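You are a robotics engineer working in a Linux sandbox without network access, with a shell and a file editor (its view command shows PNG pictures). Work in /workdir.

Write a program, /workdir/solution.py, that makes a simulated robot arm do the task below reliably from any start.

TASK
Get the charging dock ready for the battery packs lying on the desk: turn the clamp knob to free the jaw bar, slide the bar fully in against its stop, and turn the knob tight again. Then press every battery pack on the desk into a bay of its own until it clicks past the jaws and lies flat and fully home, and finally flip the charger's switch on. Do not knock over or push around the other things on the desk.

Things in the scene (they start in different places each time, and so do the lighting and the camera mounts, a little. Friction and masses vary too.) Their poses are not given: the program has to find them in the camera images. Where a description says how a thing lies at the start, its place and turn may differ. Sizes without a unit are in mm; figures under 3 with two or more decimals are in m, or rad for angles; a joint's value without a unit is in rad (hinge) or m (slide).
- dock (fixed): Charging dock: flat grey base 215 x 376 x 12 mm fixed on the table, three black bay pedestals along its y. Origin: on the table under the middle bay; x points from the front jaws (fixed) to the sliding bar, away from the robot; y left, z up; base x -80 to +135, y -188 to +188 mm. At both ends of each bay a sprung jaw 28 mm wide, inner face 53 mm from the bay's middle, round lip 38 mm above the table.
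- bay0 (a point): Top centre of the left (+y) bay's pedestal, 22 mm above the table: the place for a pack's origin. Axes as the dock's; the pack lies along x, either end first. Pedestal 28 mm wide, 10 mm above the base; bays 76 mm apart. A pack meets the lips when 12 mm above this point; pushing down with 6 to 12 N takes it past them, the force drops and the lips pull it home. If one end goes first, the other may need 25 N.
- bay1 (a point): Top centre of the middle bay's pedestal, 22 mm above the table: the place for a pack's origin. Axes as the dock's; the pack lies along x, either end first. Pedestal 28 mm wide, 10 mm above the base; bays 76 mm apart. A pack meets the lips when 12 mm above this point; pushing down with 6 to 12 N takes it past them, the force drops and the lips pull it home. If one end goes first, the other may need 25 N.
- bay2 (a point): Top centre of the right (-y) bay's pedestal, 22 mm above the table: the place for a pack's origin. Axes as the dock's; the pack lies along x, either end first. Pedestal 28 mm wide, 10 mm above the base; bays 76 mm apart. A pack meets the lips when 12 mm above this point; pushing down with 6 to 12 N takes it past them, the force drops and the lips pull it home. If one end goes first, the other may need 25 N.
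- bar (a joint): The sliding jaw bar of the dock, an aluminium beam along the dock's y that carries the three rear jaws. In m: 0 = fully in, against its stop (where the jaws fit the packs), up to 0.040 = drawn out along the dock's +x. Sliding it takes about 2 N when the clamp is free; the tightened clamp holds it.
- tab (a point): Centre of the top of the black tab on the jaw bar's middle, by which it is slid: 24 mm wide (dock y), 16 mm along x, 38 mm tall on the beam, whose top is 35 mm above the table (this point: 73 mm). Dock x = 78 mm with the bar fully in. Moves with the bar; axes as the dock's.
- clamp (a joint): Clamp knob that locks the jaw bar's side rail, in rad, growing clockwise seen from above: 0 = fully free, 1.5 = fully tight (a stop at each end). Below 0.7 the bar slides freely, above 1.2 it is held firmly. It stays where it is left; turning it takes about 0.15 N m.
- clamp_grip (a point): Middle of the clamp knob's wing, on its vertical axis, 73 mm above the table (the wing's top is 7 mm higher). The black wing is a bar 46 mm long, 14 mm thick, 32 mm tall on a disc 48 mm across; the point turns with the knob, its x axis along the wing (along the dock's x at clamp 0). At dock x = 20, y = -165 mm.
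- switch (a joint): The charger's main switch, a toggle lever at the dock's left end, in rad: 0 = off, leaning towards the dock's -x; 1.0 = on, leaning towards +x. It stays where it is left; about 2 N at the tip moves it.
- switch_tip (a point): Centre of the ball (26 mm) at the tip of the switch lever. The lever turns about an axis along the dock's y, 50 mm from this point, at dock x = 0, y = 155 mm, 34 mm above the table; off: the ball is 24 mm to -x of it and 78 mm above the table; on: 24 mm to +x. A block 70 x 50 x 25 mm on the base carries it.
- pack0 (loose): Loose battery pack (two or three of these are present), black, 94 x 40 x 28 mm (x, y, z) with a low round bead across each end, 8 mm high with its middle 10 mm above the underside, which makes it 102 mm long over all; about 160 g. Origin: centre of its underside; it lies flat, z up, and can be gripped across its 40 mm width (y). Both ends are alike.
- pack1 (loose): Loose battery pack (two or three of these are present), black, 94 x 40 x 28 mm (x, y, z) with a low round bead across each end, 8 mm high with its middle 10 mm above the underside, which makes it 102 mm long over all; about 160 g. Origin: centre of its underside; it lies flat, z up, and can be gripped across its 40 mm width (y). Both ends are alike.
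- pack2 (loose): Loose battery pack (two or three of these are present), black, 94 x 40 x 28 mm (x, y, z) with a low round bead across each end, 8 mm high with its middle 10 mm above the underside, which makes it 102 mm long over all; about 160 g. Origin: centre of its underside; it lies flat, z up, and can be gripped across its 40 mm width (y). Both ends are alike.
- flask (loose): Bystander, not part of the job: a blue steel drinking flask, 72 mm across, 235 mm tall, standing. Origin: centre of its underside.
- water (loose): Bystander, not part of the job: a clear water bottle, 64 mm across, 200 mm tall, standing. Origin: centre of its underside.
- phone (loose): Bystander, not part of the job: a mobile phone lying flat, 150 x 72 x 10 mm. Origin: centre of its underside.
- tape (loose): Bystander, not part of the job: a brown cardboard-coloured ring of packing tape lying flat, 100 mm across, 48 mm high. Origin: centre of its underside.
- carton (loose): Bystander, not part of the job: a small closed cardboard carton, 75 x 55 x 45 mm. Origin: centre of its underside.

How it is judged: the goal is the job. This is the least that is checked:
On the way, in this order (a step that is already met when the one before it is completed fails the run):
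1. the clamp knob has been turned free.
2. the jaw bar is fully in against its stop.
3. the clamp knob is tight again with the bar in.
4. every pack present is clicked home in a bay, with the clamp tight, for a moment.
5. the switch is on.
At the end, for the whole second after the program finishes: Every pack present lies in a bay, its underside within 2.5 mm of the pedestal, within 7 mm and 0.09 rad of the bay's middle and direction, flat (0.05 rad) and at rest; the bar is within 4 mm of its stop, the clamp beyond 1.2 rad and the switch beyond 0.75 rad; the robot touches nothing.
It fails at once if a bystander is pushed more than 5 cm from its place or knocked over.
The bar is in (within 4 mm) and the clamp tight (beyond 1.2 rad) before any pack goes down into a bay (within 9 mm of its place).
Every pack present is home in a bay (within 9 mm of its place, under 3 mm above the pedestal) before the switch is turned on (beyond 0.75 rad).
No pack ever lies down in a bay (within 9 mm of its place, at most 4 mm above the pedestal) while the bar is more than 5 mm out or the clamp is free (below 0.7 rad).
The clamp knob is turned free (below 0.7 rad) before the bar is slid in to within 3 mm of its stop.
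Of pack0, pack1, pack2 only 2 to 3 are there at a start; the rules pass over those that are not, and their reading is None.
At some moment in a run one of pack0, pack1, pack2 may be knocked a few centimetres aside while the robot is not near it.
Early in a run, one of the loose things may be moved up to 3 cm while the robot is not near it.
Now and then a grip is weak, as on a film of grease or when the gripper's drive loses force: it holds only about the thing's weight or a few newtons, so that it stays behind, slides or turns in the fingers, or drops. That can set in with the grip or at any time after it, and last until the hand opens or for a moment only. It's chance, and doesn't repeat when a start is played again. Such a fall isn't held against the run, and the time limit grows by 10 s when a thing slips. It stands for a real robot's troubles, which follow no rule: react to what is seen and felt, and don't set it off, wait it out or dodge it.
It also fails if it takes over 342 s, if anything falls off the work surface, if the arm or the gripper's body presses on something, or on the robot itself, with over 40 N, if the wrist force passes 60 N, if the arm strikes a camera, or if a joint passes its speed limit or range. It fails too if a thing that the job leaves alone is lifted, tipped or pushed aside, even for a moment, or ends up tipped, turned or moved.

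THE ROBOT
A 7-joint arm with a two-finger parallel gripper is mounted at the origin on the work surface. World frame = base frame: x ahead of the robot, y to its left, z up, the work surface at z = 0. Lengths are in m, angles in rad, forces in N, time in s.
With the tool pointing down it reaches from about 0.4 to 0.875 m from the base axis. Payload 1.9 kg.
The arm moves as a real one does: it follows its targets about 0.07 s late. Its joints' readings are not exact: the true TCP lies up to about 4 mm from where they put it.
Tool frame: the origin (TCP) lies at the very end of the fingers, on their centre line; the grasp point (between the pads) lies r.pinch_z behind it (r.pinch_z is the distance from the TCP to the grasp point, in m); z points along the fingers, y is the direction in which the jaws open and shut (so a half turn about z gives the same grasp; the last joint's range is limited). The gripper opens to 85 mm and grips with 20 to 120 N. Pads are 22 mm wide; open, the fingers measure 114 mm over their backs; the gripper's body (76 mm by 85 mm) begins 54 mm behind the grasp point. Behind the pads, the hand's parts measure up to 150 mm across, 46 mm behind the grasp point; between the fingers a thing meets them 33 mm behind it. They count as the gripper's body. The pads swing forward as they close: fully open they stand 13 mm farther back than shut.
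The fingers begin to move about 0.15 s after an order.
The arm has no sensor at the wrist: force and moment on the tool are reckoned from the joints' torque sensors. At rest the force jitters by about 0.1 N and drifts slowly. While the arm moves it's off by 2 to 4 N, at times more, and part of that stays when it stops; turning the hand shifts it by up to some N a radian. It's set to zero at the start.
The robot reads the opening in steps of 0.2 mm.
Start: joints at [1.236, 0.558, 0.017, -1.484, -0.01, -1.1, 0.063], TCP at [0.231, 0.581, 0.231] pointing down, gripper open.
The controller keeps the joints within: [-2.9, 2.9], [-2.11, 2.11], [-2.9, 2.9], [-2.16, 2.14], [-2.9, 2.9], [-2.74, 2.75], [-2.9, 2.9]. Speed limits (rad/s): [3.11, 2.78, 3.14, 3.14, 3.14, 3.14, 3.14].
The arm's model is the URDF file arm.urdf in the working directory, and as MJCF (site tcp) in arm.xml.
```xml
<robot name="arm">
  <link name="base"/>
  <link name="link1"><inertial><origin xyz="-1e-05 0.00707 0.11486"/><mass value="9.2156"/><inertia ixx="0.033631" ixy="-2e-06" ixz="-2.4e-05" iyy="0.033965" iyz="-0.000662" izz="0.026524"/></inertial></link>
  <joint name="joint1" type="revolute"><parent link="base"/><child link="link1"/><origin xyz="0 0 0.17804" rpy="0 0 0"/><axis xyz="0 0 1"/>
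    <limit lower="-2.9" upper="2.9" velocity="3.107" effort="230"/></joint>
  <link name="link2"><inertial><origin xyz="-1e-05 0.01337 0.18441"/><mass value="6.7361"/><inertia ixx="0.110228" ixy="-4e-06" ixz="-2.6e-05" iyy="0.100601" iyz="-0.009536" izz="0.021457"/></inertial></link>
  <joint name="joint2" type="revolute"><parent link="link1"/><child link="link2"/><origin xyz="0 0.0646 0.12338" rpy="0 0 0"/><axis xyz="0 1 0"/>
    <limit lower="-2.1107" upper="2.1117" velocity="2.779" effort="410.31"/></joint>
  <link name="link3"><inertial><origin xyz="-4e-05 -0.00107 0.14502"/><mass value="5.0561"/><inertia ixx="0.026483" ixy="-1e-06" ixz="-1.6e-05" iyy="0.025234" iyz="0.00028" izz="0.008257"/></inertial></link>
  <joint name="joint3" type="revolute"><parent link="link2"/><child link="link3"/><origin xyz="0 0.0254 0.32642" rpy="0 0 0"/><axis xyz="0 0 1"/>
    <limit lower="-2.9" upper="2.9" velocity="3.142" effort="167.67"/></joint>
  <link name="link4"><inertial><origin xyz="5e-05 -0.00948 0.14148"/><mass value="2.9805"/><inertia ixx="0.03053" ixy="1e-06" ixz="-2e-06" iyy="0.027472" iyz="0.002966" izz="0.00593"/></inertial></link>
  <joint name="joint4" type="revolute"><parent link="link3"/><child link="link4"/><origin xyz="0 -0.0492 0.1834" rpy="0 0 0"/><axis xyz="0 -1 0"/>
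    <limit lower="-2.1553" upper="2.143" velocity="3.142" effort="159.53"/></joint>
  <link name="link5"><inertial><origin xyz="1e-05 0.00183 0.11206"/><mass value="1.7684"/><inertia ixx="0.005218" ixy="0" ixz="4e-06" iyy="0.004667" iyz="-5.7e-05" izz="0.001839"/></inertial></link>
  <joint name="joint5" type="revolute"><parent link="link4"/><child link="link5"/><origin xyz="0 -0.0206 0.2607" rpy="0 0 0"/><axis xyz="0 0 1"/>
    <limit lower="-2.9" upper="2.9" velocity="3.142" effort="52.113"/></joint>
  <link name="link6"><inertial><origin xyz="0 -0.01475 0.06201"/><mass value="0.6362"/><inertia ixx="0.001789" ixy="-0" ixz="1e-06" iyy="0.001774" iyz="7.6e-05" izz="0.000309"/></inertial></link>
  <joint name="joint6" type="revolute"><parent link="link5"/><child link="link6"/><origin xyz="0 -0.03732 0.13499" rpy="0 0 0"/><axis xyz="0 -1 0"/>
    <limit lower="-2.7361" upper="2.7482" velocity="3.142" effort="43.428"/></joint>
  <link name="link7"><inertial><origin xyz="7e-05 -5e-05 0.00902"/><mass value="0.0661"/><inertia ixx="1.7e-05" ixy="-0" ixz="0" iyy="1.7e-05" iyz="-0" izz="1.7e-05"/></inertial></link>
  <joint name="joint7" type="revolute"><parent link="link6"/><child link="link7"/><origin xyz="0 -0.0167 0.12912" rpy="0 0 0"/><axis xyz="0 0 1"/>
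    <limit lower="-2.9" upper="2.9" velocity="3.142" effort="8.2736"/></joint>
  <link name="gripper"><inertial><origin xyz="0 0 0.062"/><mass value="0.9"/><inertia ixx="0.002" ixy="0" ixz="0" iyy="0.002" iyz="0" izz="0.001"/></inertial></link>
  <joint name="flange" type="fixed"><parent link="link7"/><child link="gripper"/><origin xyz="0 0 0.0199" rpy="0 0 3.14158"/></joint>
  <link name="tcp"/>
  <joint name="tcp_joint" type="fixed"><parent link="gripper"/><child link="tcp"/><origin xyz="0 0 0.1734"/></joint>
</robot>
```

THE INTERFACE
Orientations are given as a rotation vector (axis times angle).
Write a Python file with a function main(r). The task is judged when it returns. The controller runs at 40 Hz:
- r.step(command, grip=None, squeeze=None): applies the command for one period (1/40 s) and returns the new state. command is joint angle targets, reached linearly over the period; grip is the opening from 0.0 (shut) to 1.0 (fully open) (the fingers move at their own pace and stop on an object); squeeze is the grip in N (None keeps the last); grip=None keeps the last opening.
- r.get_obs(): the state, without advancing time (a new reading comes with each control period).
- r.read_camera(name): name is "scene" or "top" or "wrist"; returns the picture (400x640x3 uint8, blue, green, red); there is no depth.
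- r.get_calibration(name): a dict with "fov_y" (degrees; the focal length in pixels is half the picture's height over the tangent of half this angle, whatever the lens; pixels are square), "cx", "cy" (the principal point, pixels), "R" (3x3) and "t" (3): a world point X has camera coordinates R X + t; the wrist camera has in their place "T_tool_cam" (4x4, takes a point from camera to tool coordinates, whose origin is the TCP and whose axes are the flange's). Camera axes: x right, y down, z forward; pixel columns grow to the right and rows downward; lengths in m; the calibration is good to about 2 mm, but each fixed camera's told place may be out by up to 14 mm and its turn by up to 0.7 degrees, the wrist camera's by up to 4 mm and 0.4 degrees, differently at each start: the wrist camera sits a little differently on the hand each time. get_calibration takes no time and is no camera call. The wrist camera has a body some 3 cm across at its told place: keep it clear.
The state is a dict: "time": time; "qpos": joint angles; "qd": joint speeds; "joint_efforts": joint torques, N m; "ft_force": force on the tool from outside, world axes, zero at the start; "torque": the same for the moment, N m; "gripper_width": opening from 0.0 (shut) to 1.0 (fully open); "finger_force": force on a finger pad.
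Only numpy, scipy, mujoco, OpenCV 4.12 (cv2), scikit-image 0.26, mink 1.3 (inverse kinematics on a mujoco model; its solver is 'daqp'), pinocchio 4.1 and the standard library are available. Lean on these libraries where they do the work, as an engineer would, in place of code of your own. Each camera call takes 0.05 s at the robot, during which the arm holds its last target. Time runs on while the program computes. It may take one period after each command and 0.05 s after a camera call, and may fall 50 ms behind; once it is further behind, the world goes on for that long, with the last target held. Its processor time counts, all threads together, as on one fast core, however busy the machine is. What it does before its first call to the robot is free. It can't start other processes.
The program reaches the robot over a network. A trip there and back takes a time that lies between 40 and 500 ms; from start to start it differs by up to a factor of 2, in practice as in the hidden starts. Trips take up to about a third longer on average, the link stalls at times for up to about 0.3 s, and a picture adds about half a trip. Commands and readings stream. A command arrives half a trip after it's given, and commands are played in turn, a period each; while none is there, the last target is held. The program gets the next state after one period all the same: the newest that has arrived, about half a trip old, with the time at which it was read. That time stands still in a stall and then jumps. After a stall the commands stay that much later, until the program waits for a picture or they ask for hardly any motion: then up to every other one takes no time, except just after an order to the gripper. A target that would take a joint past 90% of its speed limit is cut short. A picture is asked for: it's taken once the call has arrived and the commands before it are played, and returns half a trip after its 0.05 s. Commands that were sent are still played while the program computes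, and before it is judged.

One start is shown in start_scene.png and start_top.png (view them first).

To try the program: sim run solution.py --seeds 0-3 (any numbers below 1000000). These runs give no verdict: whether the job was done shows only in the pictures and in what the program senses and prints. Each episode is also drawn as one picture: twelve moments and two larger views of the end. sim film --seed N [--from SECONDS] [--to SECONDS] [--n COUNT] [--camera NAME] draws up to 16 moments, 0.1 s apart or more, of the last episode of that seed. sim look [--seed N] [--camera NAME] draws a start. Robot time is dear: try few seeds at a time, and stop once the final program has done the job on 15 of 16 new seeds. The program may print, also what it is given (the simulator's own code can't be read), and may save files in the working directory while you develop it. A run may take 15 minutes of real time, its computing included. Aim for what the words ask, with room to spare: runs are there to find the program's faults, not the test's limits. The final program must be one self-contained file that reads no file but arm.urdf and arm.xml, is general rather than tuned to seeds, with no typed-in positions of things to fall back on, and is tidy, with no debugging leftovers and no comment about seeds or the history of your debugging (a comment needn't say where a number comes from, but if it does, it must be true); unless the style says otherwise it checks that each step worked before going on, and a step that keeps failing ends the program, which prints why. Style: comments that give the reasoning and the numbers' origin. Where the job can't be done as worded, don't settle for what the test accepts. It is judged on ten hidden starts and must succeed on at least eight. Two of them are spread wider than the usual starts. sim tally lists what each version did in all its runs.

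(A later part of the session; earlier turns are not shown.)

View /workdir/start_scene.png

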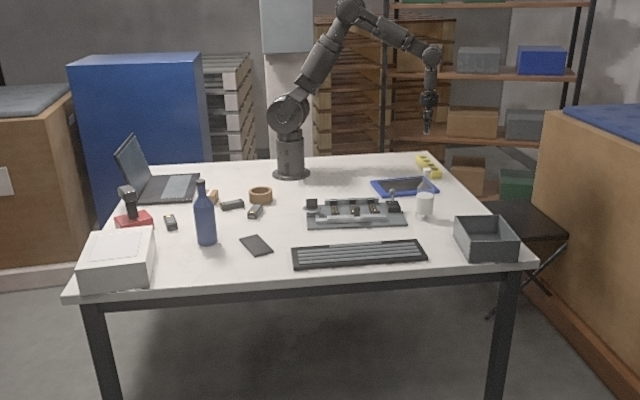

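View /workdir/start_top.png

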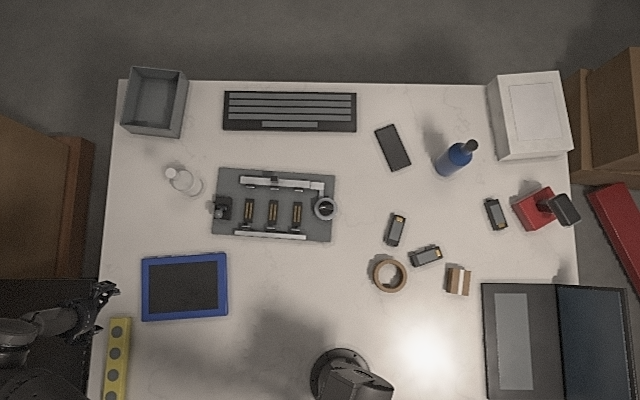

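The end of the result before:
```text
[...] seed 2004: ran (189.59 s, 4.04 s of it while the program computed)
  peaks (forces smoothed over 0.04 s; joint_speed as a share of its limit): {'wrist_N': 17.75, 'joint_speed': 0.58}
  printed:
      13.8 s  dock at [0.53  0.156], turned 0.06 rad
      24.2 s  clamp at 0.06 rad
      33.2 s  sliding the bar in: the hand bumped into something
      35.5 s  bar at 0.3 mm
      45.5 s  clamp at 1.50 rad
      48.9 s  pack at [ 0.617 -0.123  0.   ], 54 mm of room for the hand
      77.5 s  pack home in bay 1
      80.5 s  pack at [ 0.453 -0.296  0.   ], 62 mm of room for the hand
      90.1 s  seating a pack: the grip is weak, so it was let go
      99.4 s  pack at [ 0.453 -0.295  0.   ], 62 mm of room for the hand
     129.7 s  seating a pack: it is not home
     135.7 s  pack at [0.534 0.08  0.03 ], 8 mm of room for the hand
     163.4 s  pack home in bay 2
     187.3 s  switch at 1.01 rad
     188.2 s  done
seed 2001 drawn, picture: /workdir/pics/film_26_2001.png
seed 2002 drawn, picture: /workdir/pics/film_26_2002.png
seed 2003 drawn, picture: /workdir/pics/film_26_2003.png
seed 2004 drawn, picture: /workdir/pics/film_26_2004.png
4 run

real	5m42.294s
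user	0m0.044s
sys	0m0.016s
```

```bash
cd /workdir; sim film --seed 2004 --from 118 --to 126.4 --n 8 --camera wrist; cp $(ls -t pics/part* | head -1) /tmp/a.png; sim film --seed 1002 --from 140 --to 147.7 --n 8 --camera wrist; cp $(ls -t pics/part* | head -1) /tmp/b.png; python -c "
import cv2,numpy as np
cv2.imwrite('/tmp/m1.png',cv2.resize(np.vstack([cv2.imread('/tmp/a.png'),cv2.imread('/tmp/b.png')]),None,fx=1.5,fy=1.5,interpolation=cv2.INTER_CUBIC))"
```

View /tmp/m1.png

```text
picture: /workdir/pics/part_2_2004.png
picture: /workdir/pics/part_3_1002.png
```

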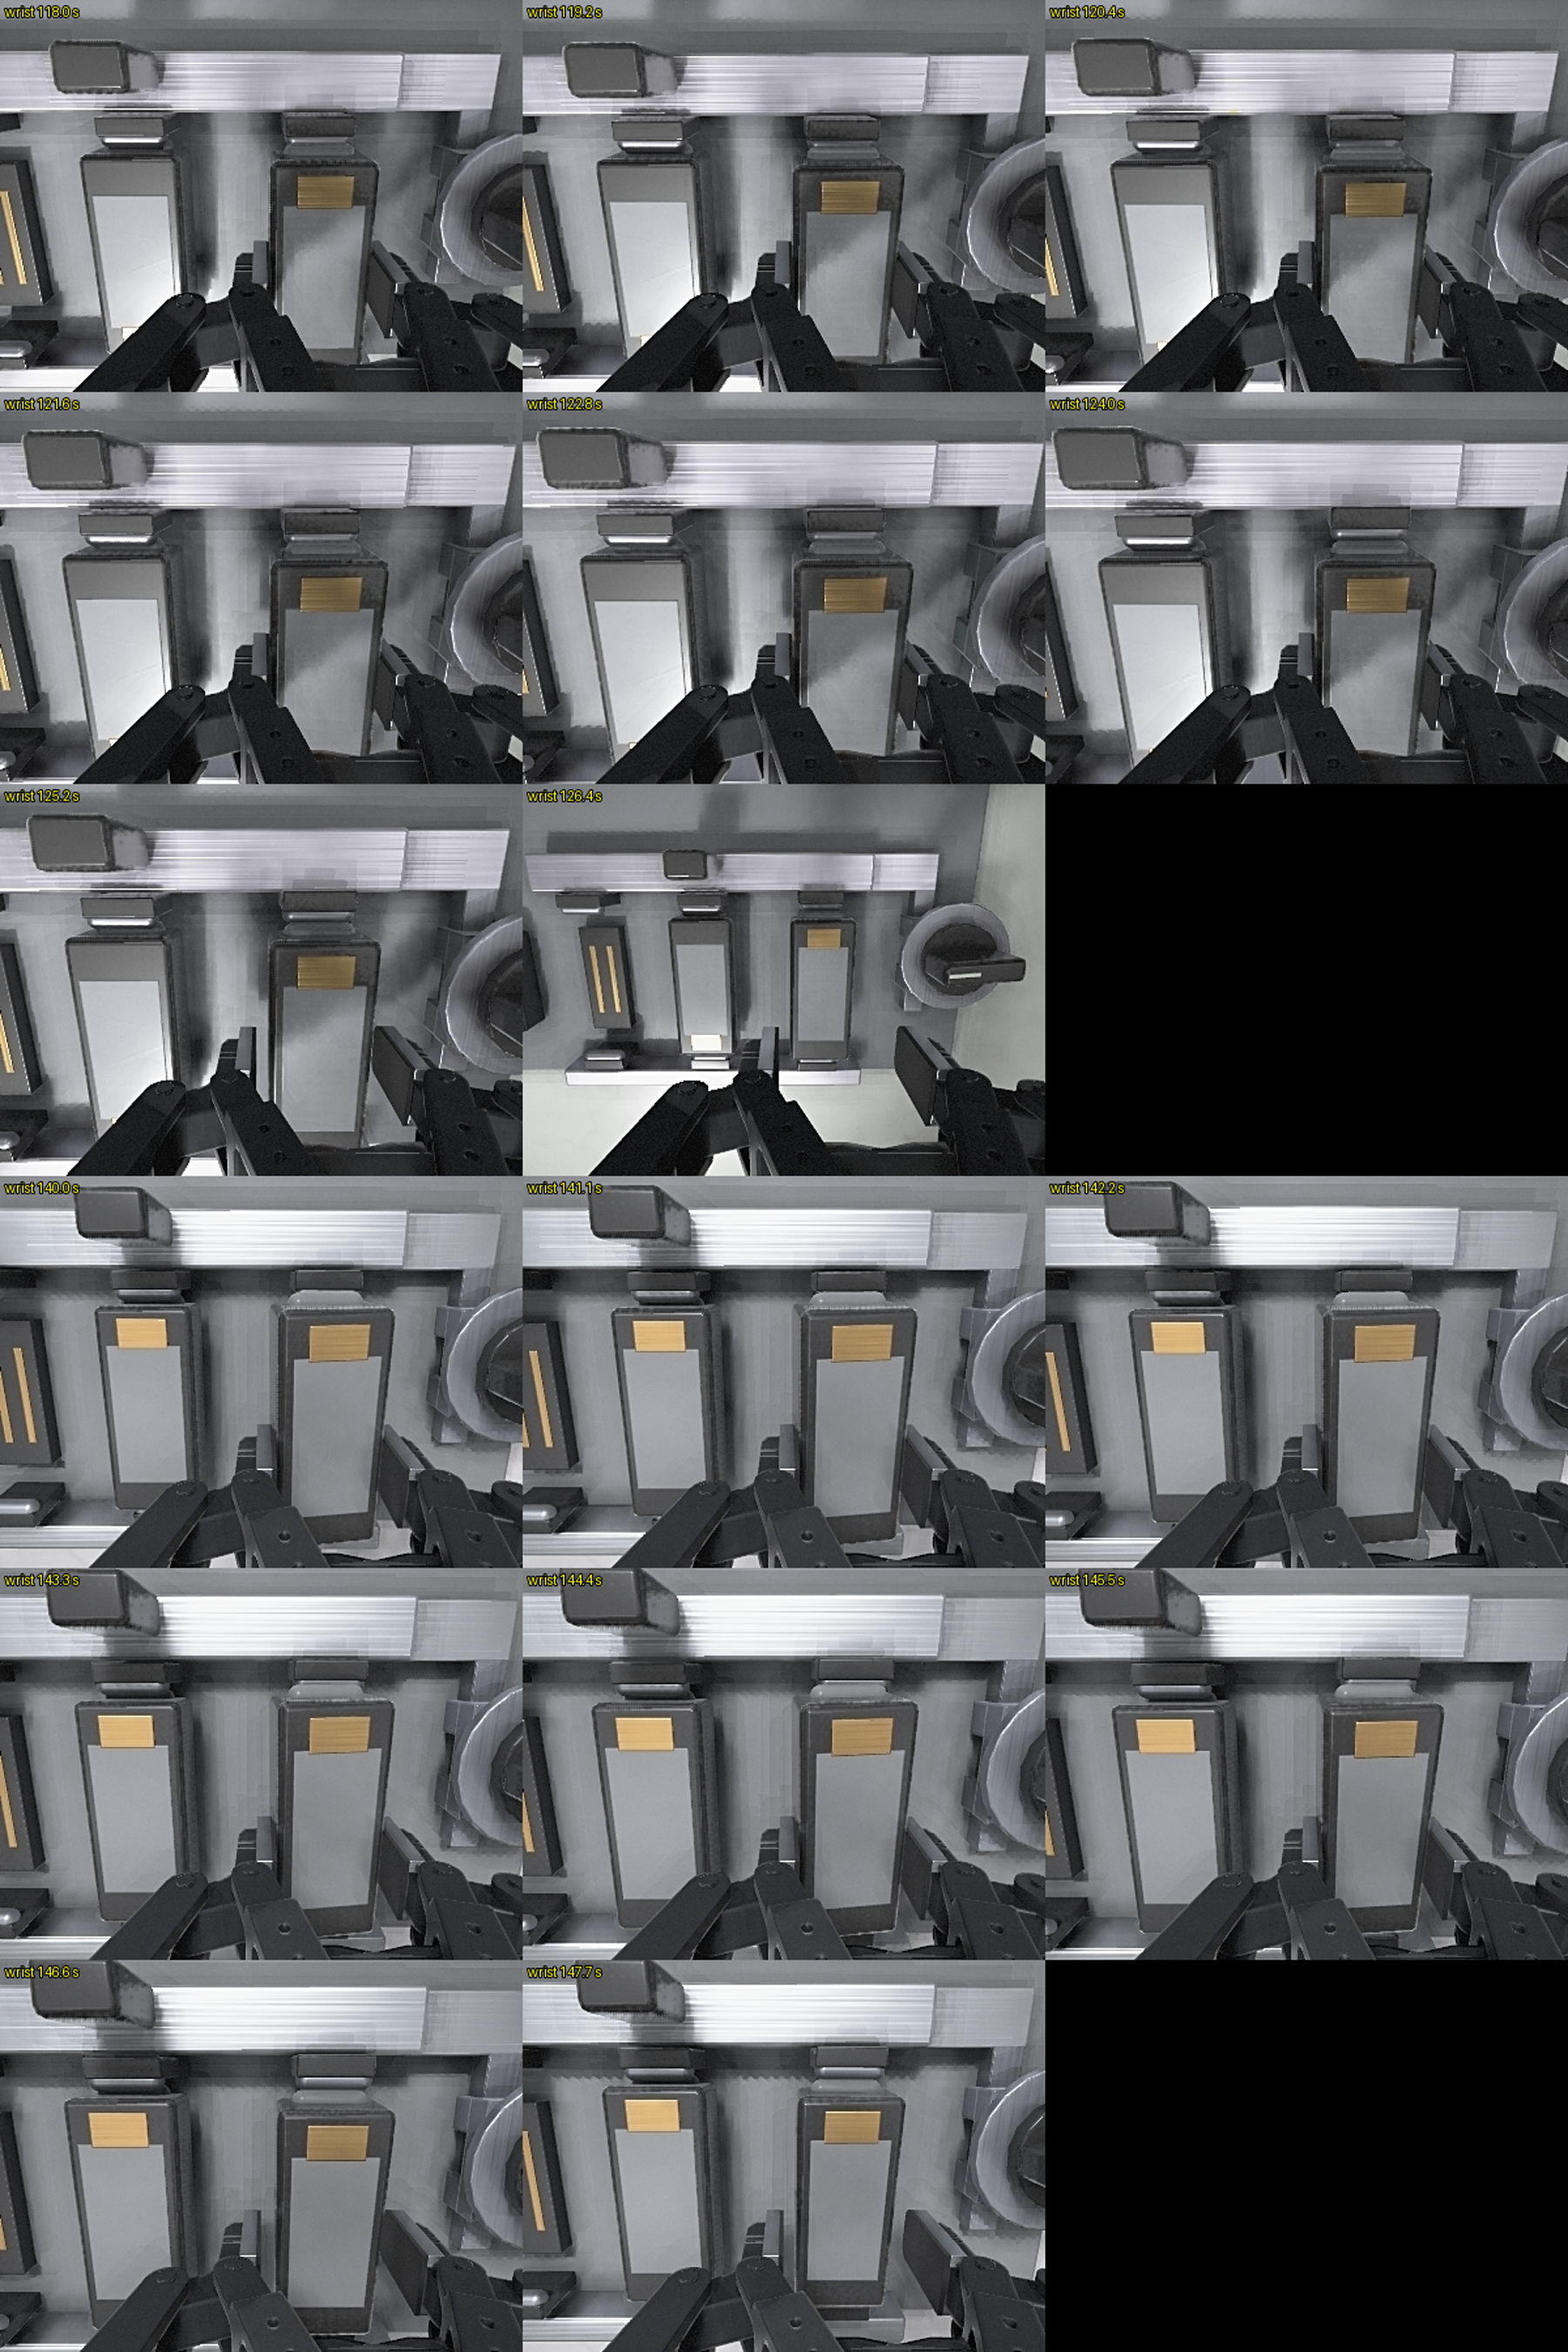

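```bash
cd /workdir && cat solution.py | sed -n 1,640p
```

```bash
cd /workdir && cat solution.py | sed -n 640,1300p
```

```text
"""Ready the charging dock, click the battery packs into it and switch it on.

The top camera (about 3 mm a pixel, its place known to 14 mm) only says where to look.
All that is touched is measured with the wrist camera, by fitting a model's edges to the
picture. That camera's mount is recalibrated on the dock first, because a pack's body
clears the jaws' lips by less than a millimetre. Each step is checked by eye afterwards
and tried again if it did not work. A pack that slips is looked for and picked up again,
provided that its label still faces upwards; otherwise the program stops and says so.

Units are m, rad, N and s. Numbers marked "given" come from the task's description,
those marked "measured" from the robot's own pictures and sensor readings. Thresholds,
speeds and margins are choices made to suit these.
"""
import itertools

import cv2
import mink
import mujoco
import numpy as np
from scipy.ndimage import map_coordinates
from scipy.optimize import least_squares, linear_sum_assignment
from scipy.spatial.transform import Rotation
from skimage.feature import peak_local_max
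from skimage.filters import apply_hysteresis_threshold
from skimage.morphology import disk

cv2.setNumThreads(1)                # all threads' time is charged, so more gain nothing
inv, norm = np.linalg.inv, np.linalg.norm

DT = 1 / 40
FULL_OPEN = 0.085
LIGHT_GRIP = 20                     # the gripper's least force
FIRM_GRIP = 50                      # the lips' 12 N must not make a pack slide

# The dock, in its own frame (given).
DOCK_BASE = ((-0.080, 0.135), (-0.188, 0.188))
BAY_Y = (0.076, 0.0, -0.076)
BAY_Z = 0.022
LIP_RISE = 0.012                    # a pack meets the lips this far above its place
KNOB_XY, KNOB_TOP, KNOB_TIGHT = (0.020, -0.165), 0.080, 1.5
TAB_X, TAB_TOP = 0.078, 0.073
SWITCH_PIVOT, SWITCH_LEVER, BALL_RADIUS = (0.0, 0.155, 0.034), 0.050, 0.013

PACK_SIZE = np.array([0.094, 0.040, 0.028])     # given
PACK_WIDTH, PACK_HEIGHT = PACK_SIZE[1:]

REACH = 0.58                        # about the middle of the arm's working radius
SAFE_Z = 0.27                       # fingertips 35 mm above the tallest thing, the flask
DOCK_Z = 0.125                      # and 28 mm above the dock's tallest part, the switch


class Failure(Exception):
    """The job cannot go on."""


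class Setback(Exception):
    """This try at a step went wrong; another may work."""


# ---------------------------------------------------------------- geometry

def pose(x=0.0, y=0.0, z=0.0, yaw=0.0, pitch=0.0, roll=0.0):
    """A 4x4 transform, or a stack of them if any argument is an array."""
    v = np.stack(np.broadcast_arrays(x, y, z, yaw, pitch, roll), -1).astype(float)
    T = np.tile(np.eye(4), v.shape[:-1] + (1, 1))
    T[..., :3, :3] = Rotation.from_euler("ZYX", v[..., 3:]).as_matrix()
    T[..., :3, 3] = v[..., :3]
    return T


def coords(T):
    """The inverse of pose()."""
    return np.r_[T[:3, 3], Rotation.from_matrix(T[:3, :3]).as_euler("ZYX")]


def grid(*axes):
    """Every combination of the axes' values, as one flat array per axis."""
    return [a.ravel() for a in np.meshgrid(*axes)]


def apply(T, points):
    return np.asarray(points) @ np.swapaxes(T[..., :3, :3], -1, -2) + T[..., None, :3, 3]


def at_height(T, z):
    return pose(z=z - T[2, 3]) @ T


def apart(A, B):
    """Distance between two poses, seen from above."""
    return norm(A[:2, 3] - B[:2, 3])


def tilt(T):
    return np.arccos(np.clip(T[2, 2], -1, 1))


def wrap(angle):
    return (angle + np.pi) % (2 * np.pi) - np.pi


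DOWN = pose(roll=np.pi)             # turns an upright frame into a tool pointing down


def hand_coords(T):
    """coords() of a tool pose with the yaw kept within half a turn of the arm's bearing,
    so that a straight line between two of these never crosses the last joint's stop."""
    c = coords(T @ DOWN)
    bearing = np.arctan2(c[1], c[0])
    c[3] = bearing + wrap(c[3] - bearing)
    return c


def hand_boxes(opening):
    """The gripper as boxes (x, y and z range) in the tool frame. The sizes are the given
    ones; the linkage's thickness and the knuckles' size are estimates."""
    h = opening / 2
    back = 0.013 * (opening / FULL_OPEN) ** 3       # the pads swing back on an arc
    side = [((-0.011, 0.011), (h, h + 0.0145), (-0.038 - back, -back)),             # finger
            ((-0.014, 0.014), (h, h + 0.0325), (-0.075, -0.040 - back)),            # outer link
            ((-0.020, 0.020), (0.8 * h, h + 0.014), (-0.075, -0.052 - back)),       # inner link
            ((-0.016, 0.016), (0.020, 0.068), (-0.110, -0.075))]                    # knuckle
    body = ((-0.038, 0.038), (-0.043, 0.043), (-0.110, -0.073))
    return side + [(x, (-y[1], -y[0]), z) for x, y, z in side] + [body]


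# ---------------------------------------------------------------- pictures

GREY, WARM = 0, 1                   # channels of View.channels


def sample(image, uv, outside=0):
    """The image's values at pixel positions uv, an array (rows, columns, 2)."""
    return cv2.remap(image, uv.astype(np.float32), None, cv2.INTER_LINEAR,
                     borderValue=(outside,) * 4)


class View:
    """A picture and the camera it was taken with (T: camera to world)."""

    def __init__(self, image, calibration, T):
        self.image, self.T = image, T
        self.focal = image.shape[0] / 2 / np.tan(np.radians(calibration["fov_y"]) / 2)
        self.centre = np.array([calibration["cx"], calibration["cy"]])
        self.clear = np.ones(image.shape[:2], np.float32)       # 0 where the hand hides it
        smooth = cv2.GaussianBlur(image.astype(np.float32), (0, 0), 0.7)
        # WARM makes gold stand out against every grey, also when glare bleaches it.
        self.channels = np.dstack([smooth.mean(2), smooth[..., 2] - 0.7 * smooth[..., 0]])
        # For template matching: logarithms, so that the light's strength and tint are offsets.
        log = np.log(smooth + 20)
        self.looks = np.dstack([log.mean(2), 2 * (log[..., 2] - log[..., 0])])

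    def project(self, points):
        X = (points - self.T[:3, 3]) @ self.T[:3, :3]
        return X[..., :2] / np.maximum(X[..., 2:], 0.005) * self.focal + self.centre

    def on_level(self, uv, z):
        """Where the rays through these pixels meet the level z."""
        rays = np.c_[(uv - self.centre) / self.focal, np.ones(len(uv))] @ self.T[:3, :3].T
        return self.T[:3, 3] + rays * (z - self.T[2, 3]) / rays[:, 2:]

    def flatten(self, image, frame, xs, ys, **border):
        """An image of this view redrawn on the frame's xy plane: a row per x, a column per y."""
        corners = [(column, row) for column in (0, len(ys) - 1) for row in (0, len(xs) - 1)]
        uv = self.project(apply(frame, [(xs[row], ys[column], 0) for column, row in corners]))
        warp = cv2.getPerspectiveTransform(np.float32(uv), np.float32(corners))
        return cv2.warpPerspective(image, warp, (len(ys), len(xs)), **border)

    def shows(self, uv):
        return sample(self.clear, uv) > 0.99

    def hide_hand(self, tool, opening):
        self.clear[-25:] = 0        # all that shows of the gripper's rounded body (measured)
        for box in hand_boxes(opening)[:-1]:
            corners = self.project(apply(tool, list(itertools.product(*box))))
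            cv2.fillConvexPoly(self.clear, cv2.convexHull(corners.astype(np.int32)), 0)
        self.clear = cv2.erode(self.clear, np.ones((5, 5)))


# Templates for the rough search: rectangles (x range, y range, look), painted in turn; the
# first is the whole template. A look is (log brightness, log warmth) as in View.looks,
# roughly as measured and relative to the table.
TABLE, BLACK, SLATE, METAL, GOLD = (0, 0), (-0.7, 0), (-0.35, 0), (0.05, 0), (-0.15, 1.1)
STRIP_Y = [y + s for y in BAY_Y for s in (0.006, -0.006)]       # gold contacts (measured)
BAYS_LOOK = ([((-0.044, 0.044), (-0.110, 0.110), SLATE)]
             + [((-0.038, 0.038), (y - 0.014, y + 0.014), BLACK) for y in BAY_Y]
             + [((-0.025, 0.025), (y - 0.002, y + 0.002), GOLD) for y in STRIP_Y])
DOCK_LOOK = [((-0.100, 0.155), (-0.208, 0.208), TABLE),
             (*DOCK_BASE, SLATE),
             ((-0.078, -0.066), (-0.109, 0.109), METAL),
             ((0.080, 0.105), (-0.150, 0.109), METAL),
             ((-0.035, 0.035), (0.130, 0.180), BLACK),
             ((0.000, 0.040), (-0.185, -0.145), BLACK)] + BAYS_LOOK[1:]


def search(view, look, z, centre, radius, yaws, cell):
    """The pose on the table at which a template lying at height z matches best, within
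    about `radius` of `centre`, on a grid of the given cell size."""
    low, high = np.array(look[0][:2]).T
    size = np.round((high - low) / cell).astype(int)
    template = np.zeros((*(size * 8), 2), np.float32)           # painted 8 times finer
    template[:] = look[0][2]
    for xs, ys, value in look[1:]:
        (a, c), (b, d) = np.round((np.array([xs, ys]).T - low) / cell * 8).astype(int)
        template[a:b, c:d] = value
    template = cv2.resize(template, size[::-1], interpolation=cv2.INTER_AREA)
    template = cv2.GaussianBlur(template, (0, 0), 0.7)
    xs, ys = (np.arange(a - radius, b + radius, cell) + cell / 2 for a, b in zip(low, high))
    found = []
    for yaw in yaws:
        frame = pose(*centre, z, yaw)
        flat = view.flatten(view.looks, frame, xs, ys, borderMode=cv2.BORDER_REPLICATE)
        score = cv2.matchTemplate(flat, template, cv2.TM_CCOEFF_NORMED)
        shown = view.flatten(view.clear, frame, xs, ys)
        score *= shown[size[0] // 2:, size[1] // 2:][:score.shape[0], :score.shape[1]]
        _, best, _, (column, row) = cv2.minMaxLoc(score)
        found.append((best, frame @ pose(row * cell - radius, column * cell - radius, -z)))
    return max(found, key=lambda match: match[0])[1]


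# Models for the exact fit: points on edges. `along` is the edge's direction and `out` points
# away from the patch it bounds; `sign` is +1 if the patch is the brighter side, -1 if the
# darker, 0 if unknown. A point shows when just one of its two `faces` is turned to the
# camera, which covers both a solid's outline and a flat mark (whose second face is zero).
EDGE = np.dtype([("at", float, 3), ("along", float, 3), ("out", float, 3),
                 ("faces", float, (2, 3)), ("channel", int), ("sign", float), ("weight", float)])
AXES = np.eye(3)


def edge(middle, along, length, out, faces, channel, sign, weight=1.0):
    n = int(np.clip(length / 0.003, 4, 12))
    return np.array([(middle + s * length * along, along, out, faces, channel, sign, weight)
                     for s in np.linspace(-0.38, 0.38, n)], EDGE)       # corners are blurred


def mark(middle, size, channel, sign):
    """The edges of a level rectangle."""
    return np.concatenate([
        edge(middle + s * size[i] / 2 * AXES[i], AXES[1 - i], size[1 - i], s * AXES[i],
             (AXES[2], np.zeros(3)), channel, sign) for i in (0, 1) for s in (1, -1)])


def circle(z, radius, sign):
    """The edge of a level disc."""
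    turn = np.linspace(0, 2 * np.pi, 32, endpoint=False)
    return np.array([((radius * c, radius * s, z), (-s, c, 0), (c, s, 0), (AXES[2], np.zeros(3)),
                      GREY, sign, 1) for c, s in zip(np.cos(turn), np.sin(turn))], EDGE)


def outline(middle, size):
    """The outline of a dark block. Its edges are rounded, which takes about 1.5 mm off its
    size in the pictures (measured) and makes them count for less than a mark's."""
    half = (np.array(size) - 0.0015) / 2
    return np.concatenate([
        edge(middle + s * half[i] * AXES[i] + t * half[j] * AXES[j], AXES[k], size[k],
             s * AXES[i] + t * AXES[j], (s * AXES[i], t * AXES[j]), GREY, -1, 0.4)
        for i, j, k in ((0, 1, 2), (1, 2, 0), (2, 0, 1)) for s in (1, -1) for t in (1, -1)])


# The marks' sizes are measured: the pedestals' gold strips, the beam, the white line on the
# knob's wing, and the grey label and gold patch on a pack.
STRIP_EDGES = np.concatenate([mark((0, y, BAY_Z), (0.050, 0.004), WARM, 1) for y in STRIP_Y])
BAR_EDGES = np.concatenate([mark((0.074, 0, 0.035), (0.022, 0.217), GREY, 1),
                            mark((TAB_X, 0, TAB_TOP), (0.015, 0.023), GREY, -1)])
KNOB_EDGES = np.concatenate([mark((-0.012, 0, KNOB_TOP), (0.016, 0.0024), GREY, 1),
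                             mark((0, 0, KNOB_TOP), (0.044, 0.012), GREY, 0),
                             circle(KNOB_TOP - 0.032, 0.024, -1)])
BALL_EDGES = circle(0, BALL_RADIUS, 0)
PATCH_AT = np.array([0.0365, 0, PACK_HEIGHT])
PACK_PATCH = mark(PATCH_AT, (0.012, 0.020), WARM, 1)
PACK_LABEL = mark((0, 0, PACK_HEIGHT), (0.063, 0.030), GREY, 1)
PACK_LABEL = PACK_LABEL[PACK_LABEL["out"][:, 0] <= 0]           # the patch covers its +x edge
PACK_OUTLINE = outline((0, 0, PACK_HEIGHT / 2), PACK_SIZE)
PACK_MARKS = np.concatenate([PACK_PATCH, PACK_LABEL])
PACK_EDGES = np.concatenate([PACK_MARKS, PACK_OUTLINE])
MARKS_ONLY = (PACK_PATCH, PACK_LABEL)


def draw(view, T, edges):
    """Pixel positions, outward normals and visibility of the edges, for a stack of poses."""
    turn = np.swapaxes(T[:, :3, :3], 1, 2)
    points = apply(T, edges["at"])
    uv = view.project(points)
    along = view.project(points + 1e-4 * edges["along"] @ turn) - uv
    out = view.project(points + 1e-4 * edges["out"] @ turn) - uv
    normal = along[..., ::-1] * (1, -1) / (norm(along, axis=-1, keepdims=True) + 1e-12)
    normal *= np.sign((normal * out).sum(-1, keepdims=True))
    sight = (view.T[:3, 3] - points) @ T[:, :3, :3]
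    facing = np.einsum("pni,nfi->pnf", sight, edges["faces"]) > 0
    return uv, normal, (facing[..., 0] != facing[..., 1]) & view.shows(uv)


def step_across(view, uv, normal, edges, gap=1.0):
    """The relative step in brightness over 2 * gap pixels, positive if as the model expects."""
    inner, outer = (np.where(edges["channel"] == GREY, v[..., GREY], v[..., WARM]) for v in
                    (sample(view.channels, uv + s * gap * normal) for s in (-1, 1)))
    step = (inner - outer) / (np.abs(inner + outer) / 2 + 20)
    return np.where(edges["sign"] == 0, np.abs(step), step * edges["sign"])


def support(view, T, edges, gap=1.2):
    """For each pose, how well the picture bears out the model's edges: about 1 if all the
    visible ones are there, about 0 at a random place. Few visible points score low."""
    uv, normal, shown = draw(view, T.reshape(-1, 4, 4), edges)
    evidence = np.tanh(step_across(view, uv, normal, edges, gap) / 0.08)
    return (evidence * shown).sum(1) / (shown.sum(1) + 3)


def trace(view, T, edges, reach):
    """Find each edge point in the picture, within `reach` pixels of where T puts it.
    Returns a function from a pose to the weighted errors in pixels."""
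    uv, normal, shown = (a[0] for a in draw(view, T[None], edges))
    offsets = np.arange(-reach, reach + 0.01, 0.25)[:, None]
    steps = step_across(view, uv + offsets[..., None] * normal, normal, edges)
    peak = (steps * np.exp(-(offsets / reach) ** 2)).argmax(0)      # nearer is likelier
    keep = shown & (steps[peak, np.arange(len(uv))] > 0.03)
< truncated lines 317-383 >
...s[support(view, tries, KNOB_EDGES, 2).argmax()], KNOB_EDGES,
               np.array([0.002, 0.002, 1e-5, 0.1, 1e-5, 1e-5]), (3, 2))
    if support(view, knob, KNOB_EDGES)[0] < 0.45:
        raise Setback("the wrist camera does not make out the knob")
    x, y, _, yaw = coords(inv(dock) @ knob)[:4]
    return -yaw, dock @ pose(x, y)


def read_bar(view, dock):
    """How far the bar is out, measured from the contact strips in the same picture."""
    dock = fit([view], dock, STRIP_EDGES, ON_TABLE, (3, 2))
    slides = np.arange(-0.005, 0.045, 0.0002)
    return best_of(slides, support(view, dock @ pose(slides), BAR_EDGES), "bar")


def read_switch(view, dock):
    """The lever's angle, from the ball's outline: a circle square to the line of sight."""
    angles = np.arange(-0.1, 1.1, 0.01)
    balls = dock @ pose(*SWITCH_PIVOT, pitch=angles - 0.5) @ pose(z=SWITCH_LEVER)
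    for ball in balls:
        ball[:3, :3] = Rotation.align_vectors(view.T[:3, 3] - ball[:3, 3], AXES[2])[0].as_matrix()
    return best_of(angles, support(view, balls, BALL_EDGES), "switch")


def pack_score(views, T, parts=(PACK_PATCH, PACK_LABEL, PACK_OUTLINE)):
    """How sure it is that a pack lies at T. Other things have a pack's gold, its grey or its
    outline, but not all of them, hence the geometric mean. On the table packs score 0.75
    to 0.9 in wrist pictures; the carton, their best imitator, up to 0.55 (measured)."""
    scores = [np.mean([support(view, T, part)[0] for view in views]) for part in parts]
    return np.prod(np.clip(scores, 0.01, 1)) ** (1 / len(parts))


def warm_spots(view, scale):
    """Pixels, strongest first, that may be a pack's gold patch seen at `scale` pixels per m.
    Glare can turn a pack as pale as the table, but the patch always stands out."""
    warm = view.channels[..., WARM] - 0.2 * view.channels[..., GREY]
    spots = (cv2.GaussianBlur(warm, (0, 0), 0.004 * scale)
             - cv2.GaussianBlur(warm, (0, 0), 0.009 * scale)) * view.clear
    return peak_local_max(spots, min_distance=int(0.012 * scale), threshold_abs=3)[:, ::-1]


def flat_on_table(T):
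    return pose(*T[:2, 3], 0, coords(T)[3])


def find_packs(view, least):
    """Poses of the packs flat on the table that score at least this: each warm spot is taken
    for a gold patch, and the pack is tried in every direction from it."""
    scale = view.focal / (view.T[2, 3] - PACK_HEIGHT)
    patches = view.on_level(warm_spots(view, scale), PACK_HEIGHT)
    yaws, rough = np.arange(0, 2 * np.pi, np.pi / 36), []
    for patch in [p for p in patches if 0.3 < norm(p[:2]) < 0.9][:60]:
        T = pose(*patch, yaws) @ pose(*-PATCH_AT)
        scores = support(view, T, PACK_EDGES[::2], max(1.2, 0.0025 * scale))
        rough.append((scores.max(), T[scores.argmax()]))
    found = []
    for score, T in sorted(rough, key=lambda match: -match[0])[:8]:
        if score > 0.35:
            T = fit([view], T, PACK_EDGES, ON_TABLE, (max(2, 0.004 * scale), 2))
            if pack_score([view], T) > least and all(apart(T, other) > 0.03 for other in found):
                found.append(flat_on_table(T))
    return found


def find_fallen_pack(views, near, known):
    """The pose of a pack that lies near a place at any height and slant, or None. As in
    find_packs, but the patch's height is searched too, and all the views must agree."""
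    scale = views[0].focal / (views[0].T[2, 3] - 0.05)
    spots = warm_spots(views[0], scale)
    turns = pose(0, 0, 0, *grid(np.arange(0, 6.28, 0.105), np.arange(-0.6, 0.61, 0.2),
                                np.arange(-0.9, 0.91, 0.3))) @ pose(*-PATCH_AT)

    def ranked(tries, edges, gap):
        scores = np.mean([support(view, tries, edges, gap * scale) for view in views], 0)
        return scores.max(), tries[np.argsort(-scores)]

    patches = []
    for spot in spots[norm(views[0].on_level(spots, 0.04)[:, :2] - near[:2, 3], axis=1) < 0.16]:
        z, yaw = grid(np.arange(0.016, 0.11, 0.003), np.arange(0, 3.1, 0.39))
        points = views[0].on_level(spot[None], z[:, None])
        score, tries = ranked(pose(*points.T, yaw) @ pose(*-PATCH_AT), PACK_PATCH, 0.003)
        point = apply(tries[0], PATCH_AT)[0]
        if all(norm(point - apply(T, PATCH_AT)[0]) > 0.012 for T in known):
            patches.append((score, point))
    found = []
    for _, point in sorted(patches, key=lambda patch: -patch[0])[:4]:
        for T in ranked(pose(*point) @ turns, PACK_EDGES[1::4], 0.003)[1][:3]:
            T = fit(views, T, PACK_EDGES, ANYHOW, (8, 5, 3, 2))
            # Among the dock's black parts the outline is faint; then the marks must do.
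            found.append((max(pack_score(views, T), pack_score(views, T, MARKS_ONLY) - 0.2), T))
        if max(score for score, _ in found) > 0.7:
            break
    score, T = max(found, key=lambda match: match[0], default=(0, None))
    if score < 0.52:
        return None
    return flat_on_table(T) if T[2, 3] < 0.004 and tilt(T) < 0.12 else T


# ---------------------------------------------------------------- what is in the way

class Desk:
    """A height map of the desk, and how far points are from the things on it."""

    CELL = 0.0025
    XS, YS = np.arange(0.15, 1.0, CELL), np.arange(-0.8, 0.8, CELL)

    def __init__(self):
        self.things = np.zeros((len(self.XS), len(self.YS)), np.float32)
        self.levels = self.gaps = None

    def observe(self, view):
        """Map the bystanders by their colours. A cell is taken if a column standing on it has
        the colour all the way up in the picture, which leaves the footprint of a thing seen
        aslant. The clear bottle has no colour and is not mapped."""
        shown = view.clear > 0
        blue, green, red = cv2.split(np.log(cv2.blur(view.image, (3, 3)) + np.float32(20)))
        table = shown & (green >= np.median(green[shown]))      # the brighter half
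        scale = view.focal / view.T[2, 3]                       # pixels per m
        # At the picture's rim too little of a thing may show to be recognised.
        inner = cv2.erode(view.clear, np.ones((25, 25)), borderValue=0)
        seen = self.all_up(view, inner, (0, 0.015)) > 0.99

        def tinted(more, less, faint, strong):
            """Where one channel exceeds another by more than it does on the table. Shiny things
            are pale where they mirror the table, so a faint tint counts next to a strong one."""
            tint = (more - less - np.median((more - less)[table])) * shown
            mask = np.uint8(apply_hysteresis_threshold(tint, faint, strong))
            return cv2.morphologyEx(mask, cv2.MORPH_OPEN, disk(max(1, int(0.003 * scale))))

        def footprint(mask, column, convex=False):
            solid = np.zeros_like(view.clear)
            for blob in cv2.findContours(mask, cv2.RETR_EXTERNAL, cv2.CHAIN_APPROX_SIMPLE)[0]:
                if cv2.contourArea(blob) > (0.028 * scale) ** 2:        # gold patches are smaller
                    cv2.fillPoly(solid, [cv2.convexHull(blob) if convex else blob], 1)
            solid = cv2.morphologyEx(solid, cv2.MORPH_CLOSE,    # over the carton's white stripe
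                                     disk(int(0.011 * scale)))
            solid[~shown] = 1                                   # what is hidden may be there
            return np.uint8(self.all_up(view, solid, column, borderValue=1) > 0.5)

        # Dark and over 55 mm wide, which no pack is: the phone. It is entered lower than it
        # is, as fingertips pass over it and only a pack that is pushed along must keep off.
        dark = footprint(np.uint8(shown & (green < np.median(green[table]) - 0.55)), (0, 0.010))
        brown = footprint(tinted(red, blue, 0.12, 0.20), (0.005, 0.030))    # tape and carton
        stand = footprint(tinted(red, green, 0.25, 0.40), (0, 0.025), True)
        flask = footprint(tinted(blue, red, 0.12, 0.20), (0.010, 0.100), True)
        _, _, stats, middles = cv2.connectedComponentsWithStats(flask * seen)
        for middle in middles[1:][stats[1:, cv2.CC_STAT_AREA] > 30]:    # its cap may hide a part
            cv2.circle(flask, np.int32(middle), int(0.033 / self.CELL), 1, -1)
        # A barcode scanner, not among the listed things, rises from the red stand; its height
        # is an estimate.
        heights = np.max([0.005 * cv2.morphologyEx(dark, cv2.MORPH_OPEN, disk(11)), 0.048 * brown,
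                          0.170 * cv2.erode(stand, disk(4)), 0.235 * flask], 0)
        self.things[seen] = heights[seen]

    def all_up(self, view, image, column, **border):
        return np.min([view.flatten(image, pose(z=z), self.XS, self.YS, **border)
                       for z in np.linspace(*column, 4)], 0)

    def cover(self, points):
        """A mask of the cells under these points' convex hull."""
        cells = cv2.convexHull(np.int32(np.round(self.cells(points)[:, ::-1])))
        return cv2.fillConvexPoly(np.zeros_like(self.things), cells, 1)

    def lay_out(self, dock, packs, wanted):
        """Add the dock and the packs other than the wanted one, and work out the distances."""
        heights = self.things * (1 - self.cover(apply(wanted, PACK_HULL)))
        heights *= 1 - self.cover(apply(dock, box_points(*DOCK_BASE, [0])))
        # The dock as it is with the bar in and the clamp tight; sizes given or measured.
        blocks = [(dock, *DOCK_BASE, 0.012),
                  (dock, (-0.078, -0.047), (-0.110, 0.110), 0.042),         # front jaws
                  (dock, (0.047, 0.085), (-0.160, 0.110), 0.042),           # bar
                  (dock, (0.070, 0.086), (-0.012, 0.012), KNOB_TOP),        # tab
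                  (dock, (-0.015, 0.055), (-0.200, -0.130), 0.048),         # knob's discs
                  (dock, (0.011, 0.029), (-0.188, -0.142), KNOB_TOP),       # its wing, tight
                  (dock, (-0.035, 0.035), (0.130, 0.180), 0.048),           # switch block
                  (dock, (-0.037, 0.005), (0.142, 0.168), 0.091)]           # its lever, off
        blocks += [(dock, (-0.038, 0.038), (y - 0.014, y + 0.014), BAY_Z) for y in BAY_Y]
        solids = [(apply(T, list(itertools.product(xs, ys, [0]))), z) for T, xs, ys, z in blocks]
        solids += [(p, np.round(p[:, 2].max(), 2)) for p in (apply(T, PACK_HULL) for T in packs)]
        for points, z in solids:
            heights = np.maximum(heights, np.float32(z) * self.cover(points))
        self.levels = np.unique(heights)[1:]
        self.gaps = np.ones((len(self.levels) + 1, *heights.shape), np.float32)
        for gaps, level in zip(self.gaps, self.levels):
            outside, inside = (cv2.distanceTransform(np.uint8(m), cv2.DIST_L2, 5)
                               for m in (heights < level, heights >= level))
            # Tall things topple, and their place is the least sure: keep 10 mm more from them.
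            gaps[:] = (outside - inside) * self.CELL - (0.010 if level > 0.1 else 0)

    def cells(self, points):
        return (points[..., :2] - (self.XS[0], self.YS[0])) / self.CELL

    def clearance(self, points):
        """Level distance from each point to the nearest thing that reaches within 4 mm of
        its height (the arm's given error); negative inside."""
        layer = np.searchsorted(self.levels, points[..., 2] - 0.004)
        return map_coordinates(self.gaps, [layer, *np.moveaxis(self.cells(points), -1, 0)],
                               order=1, mode="nearest")


def box_points(xs, ys, zs):
    """Points round a box's lower and upper rim, at most 25 mm apart."""
    along = [np.linspace(a, b, int((b - a) / 0.025) + 2) for a, b in (xs, ys)]
    return np.array([p for p in itertools.product(*along, zs) if p[0] in xs or p[1] in ys])


PACK_HULL = box_points((-0.051, 0.051), (-0.020, 0.020), (0, PACK_HEIGHT))


def hand_points(opening, mount):
    """The outside of the gripper, the wrist above it and the camera, in the tool frame."""
    boxes = hand_boxes(opening) + [tuple((c - 0.022, c + 0.022) for c in mount[:3, 3]),
                                   ((-0.04, 0.04), (-0.04, 0.04), (-0.23, -0.17))]
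    return np.concatenate([box_points(*box) for box in boxes])


def grasps(desk, pack, mount):
    """[(room, tool pose, opening)] for a pack, best first. Best is upright over the middle
    with 10 mm to spare at each pad. Where neighbours are close, that is traded for room:
    a narrower opening, a grip off the middle, the hand leaning along the pack."""
    # A pack that lies rolled may be gripped a little less rolled; the pads square it up.
    rolls = (-0.2, 0, 0.2) if abs(pack[2, 1]) > 0.15 else (0,)
    half_turn, shift, lean, roll = grid((0, np.pi), np.linspace(-0.03, 0.03, 7),
                                        np.linspace(-0.4, 0.4, 5), rolls)
    # The fingertips stop 10 mm above the underside: clear of the table, and of the phone.
    tools = pack @ pose(yaw=half_turn) @ pose(shift, 0, 0.010, 0, lean, roll) @ DOWN
    twist = np.abs(wrap(np.arctan2(tools[:, 1, 0], tools[:, 0, 0]) - np.arctan2(*pack[1::-1, 3])))
    slant = np.arccos(np.clip(-tools[:, 2, 2], -1, 1))
    price = (0.15 * np.abs(shift) + 0.006 * np.hypot(lean, roll) + 0.003 * slant
             + 0.0003 * twist)      # each in m of room that it has to buy
    options = []
    for opening, extra in ((0.060, 0), (0.054, 0.0005), (0.048, 0.002))[:2 if roll.any() else 3]:
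        room = desk.clearance(apply(tools, hand_points(opening, mount))).min(1)
        merit = np.minimum(room, 0.008) + np.minimum(room - 0.003, 0) - price - extra
        options += zip(merit, room, tools, itertools.repeat(opening))
    return [option[1:] for option in sorted(options, key=lambda option: -option[0])]


def shoves(desk, pack, mount):
    """[(room, tool pose, end pose)], best first: pushes on a pack's end with shut fingers,
    which need no room at its sides, to bring it to where it can be gripped."""
    hand, options = hand_points(0.0, mount), []
    for way, length in itertools.product((1, -1), (0.025, 0.045, 0.065, 0.085)):
        slide = way * np.linspace(0, length, 6)
        after = grasps(desk, pack @ pose(slide[-1]), mount)[0][0]
        # It may graze what it already touches (within the map's 3 mm), but not run into it.
        swept = desk.clearance(apply(pack @ pose(slide), PACK_HULL)).min(1)
        blocked = min(swept.min() - min(swept[0], 0) + 0.003, 0)
        for yaw, lean in itertools.product((0, np.pi), (0, 0.3)):
            # The pads (half width 11 mm) meet the end face above the bead, from 10 mm off it.
            along = slide - way * (PACK_SIZE[0] / 2 + 0.011 + 0.010 * (slide == 0))
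            tools = pack @ pose(along, 0, 0.017, 0, -way * lean) @ pose(yaw=yaw) @ DOWN
            room = min(desk.clearance(apply(tools, hand)).min(), after, 0.008) + 3 * blocked
            options.append((room - 0.02 * length - 0.001 * lean, tools[0], tools[-1]))
    return sorted(options, key=lambda option: -option[0])


def routes(desk, start, end, held):
```

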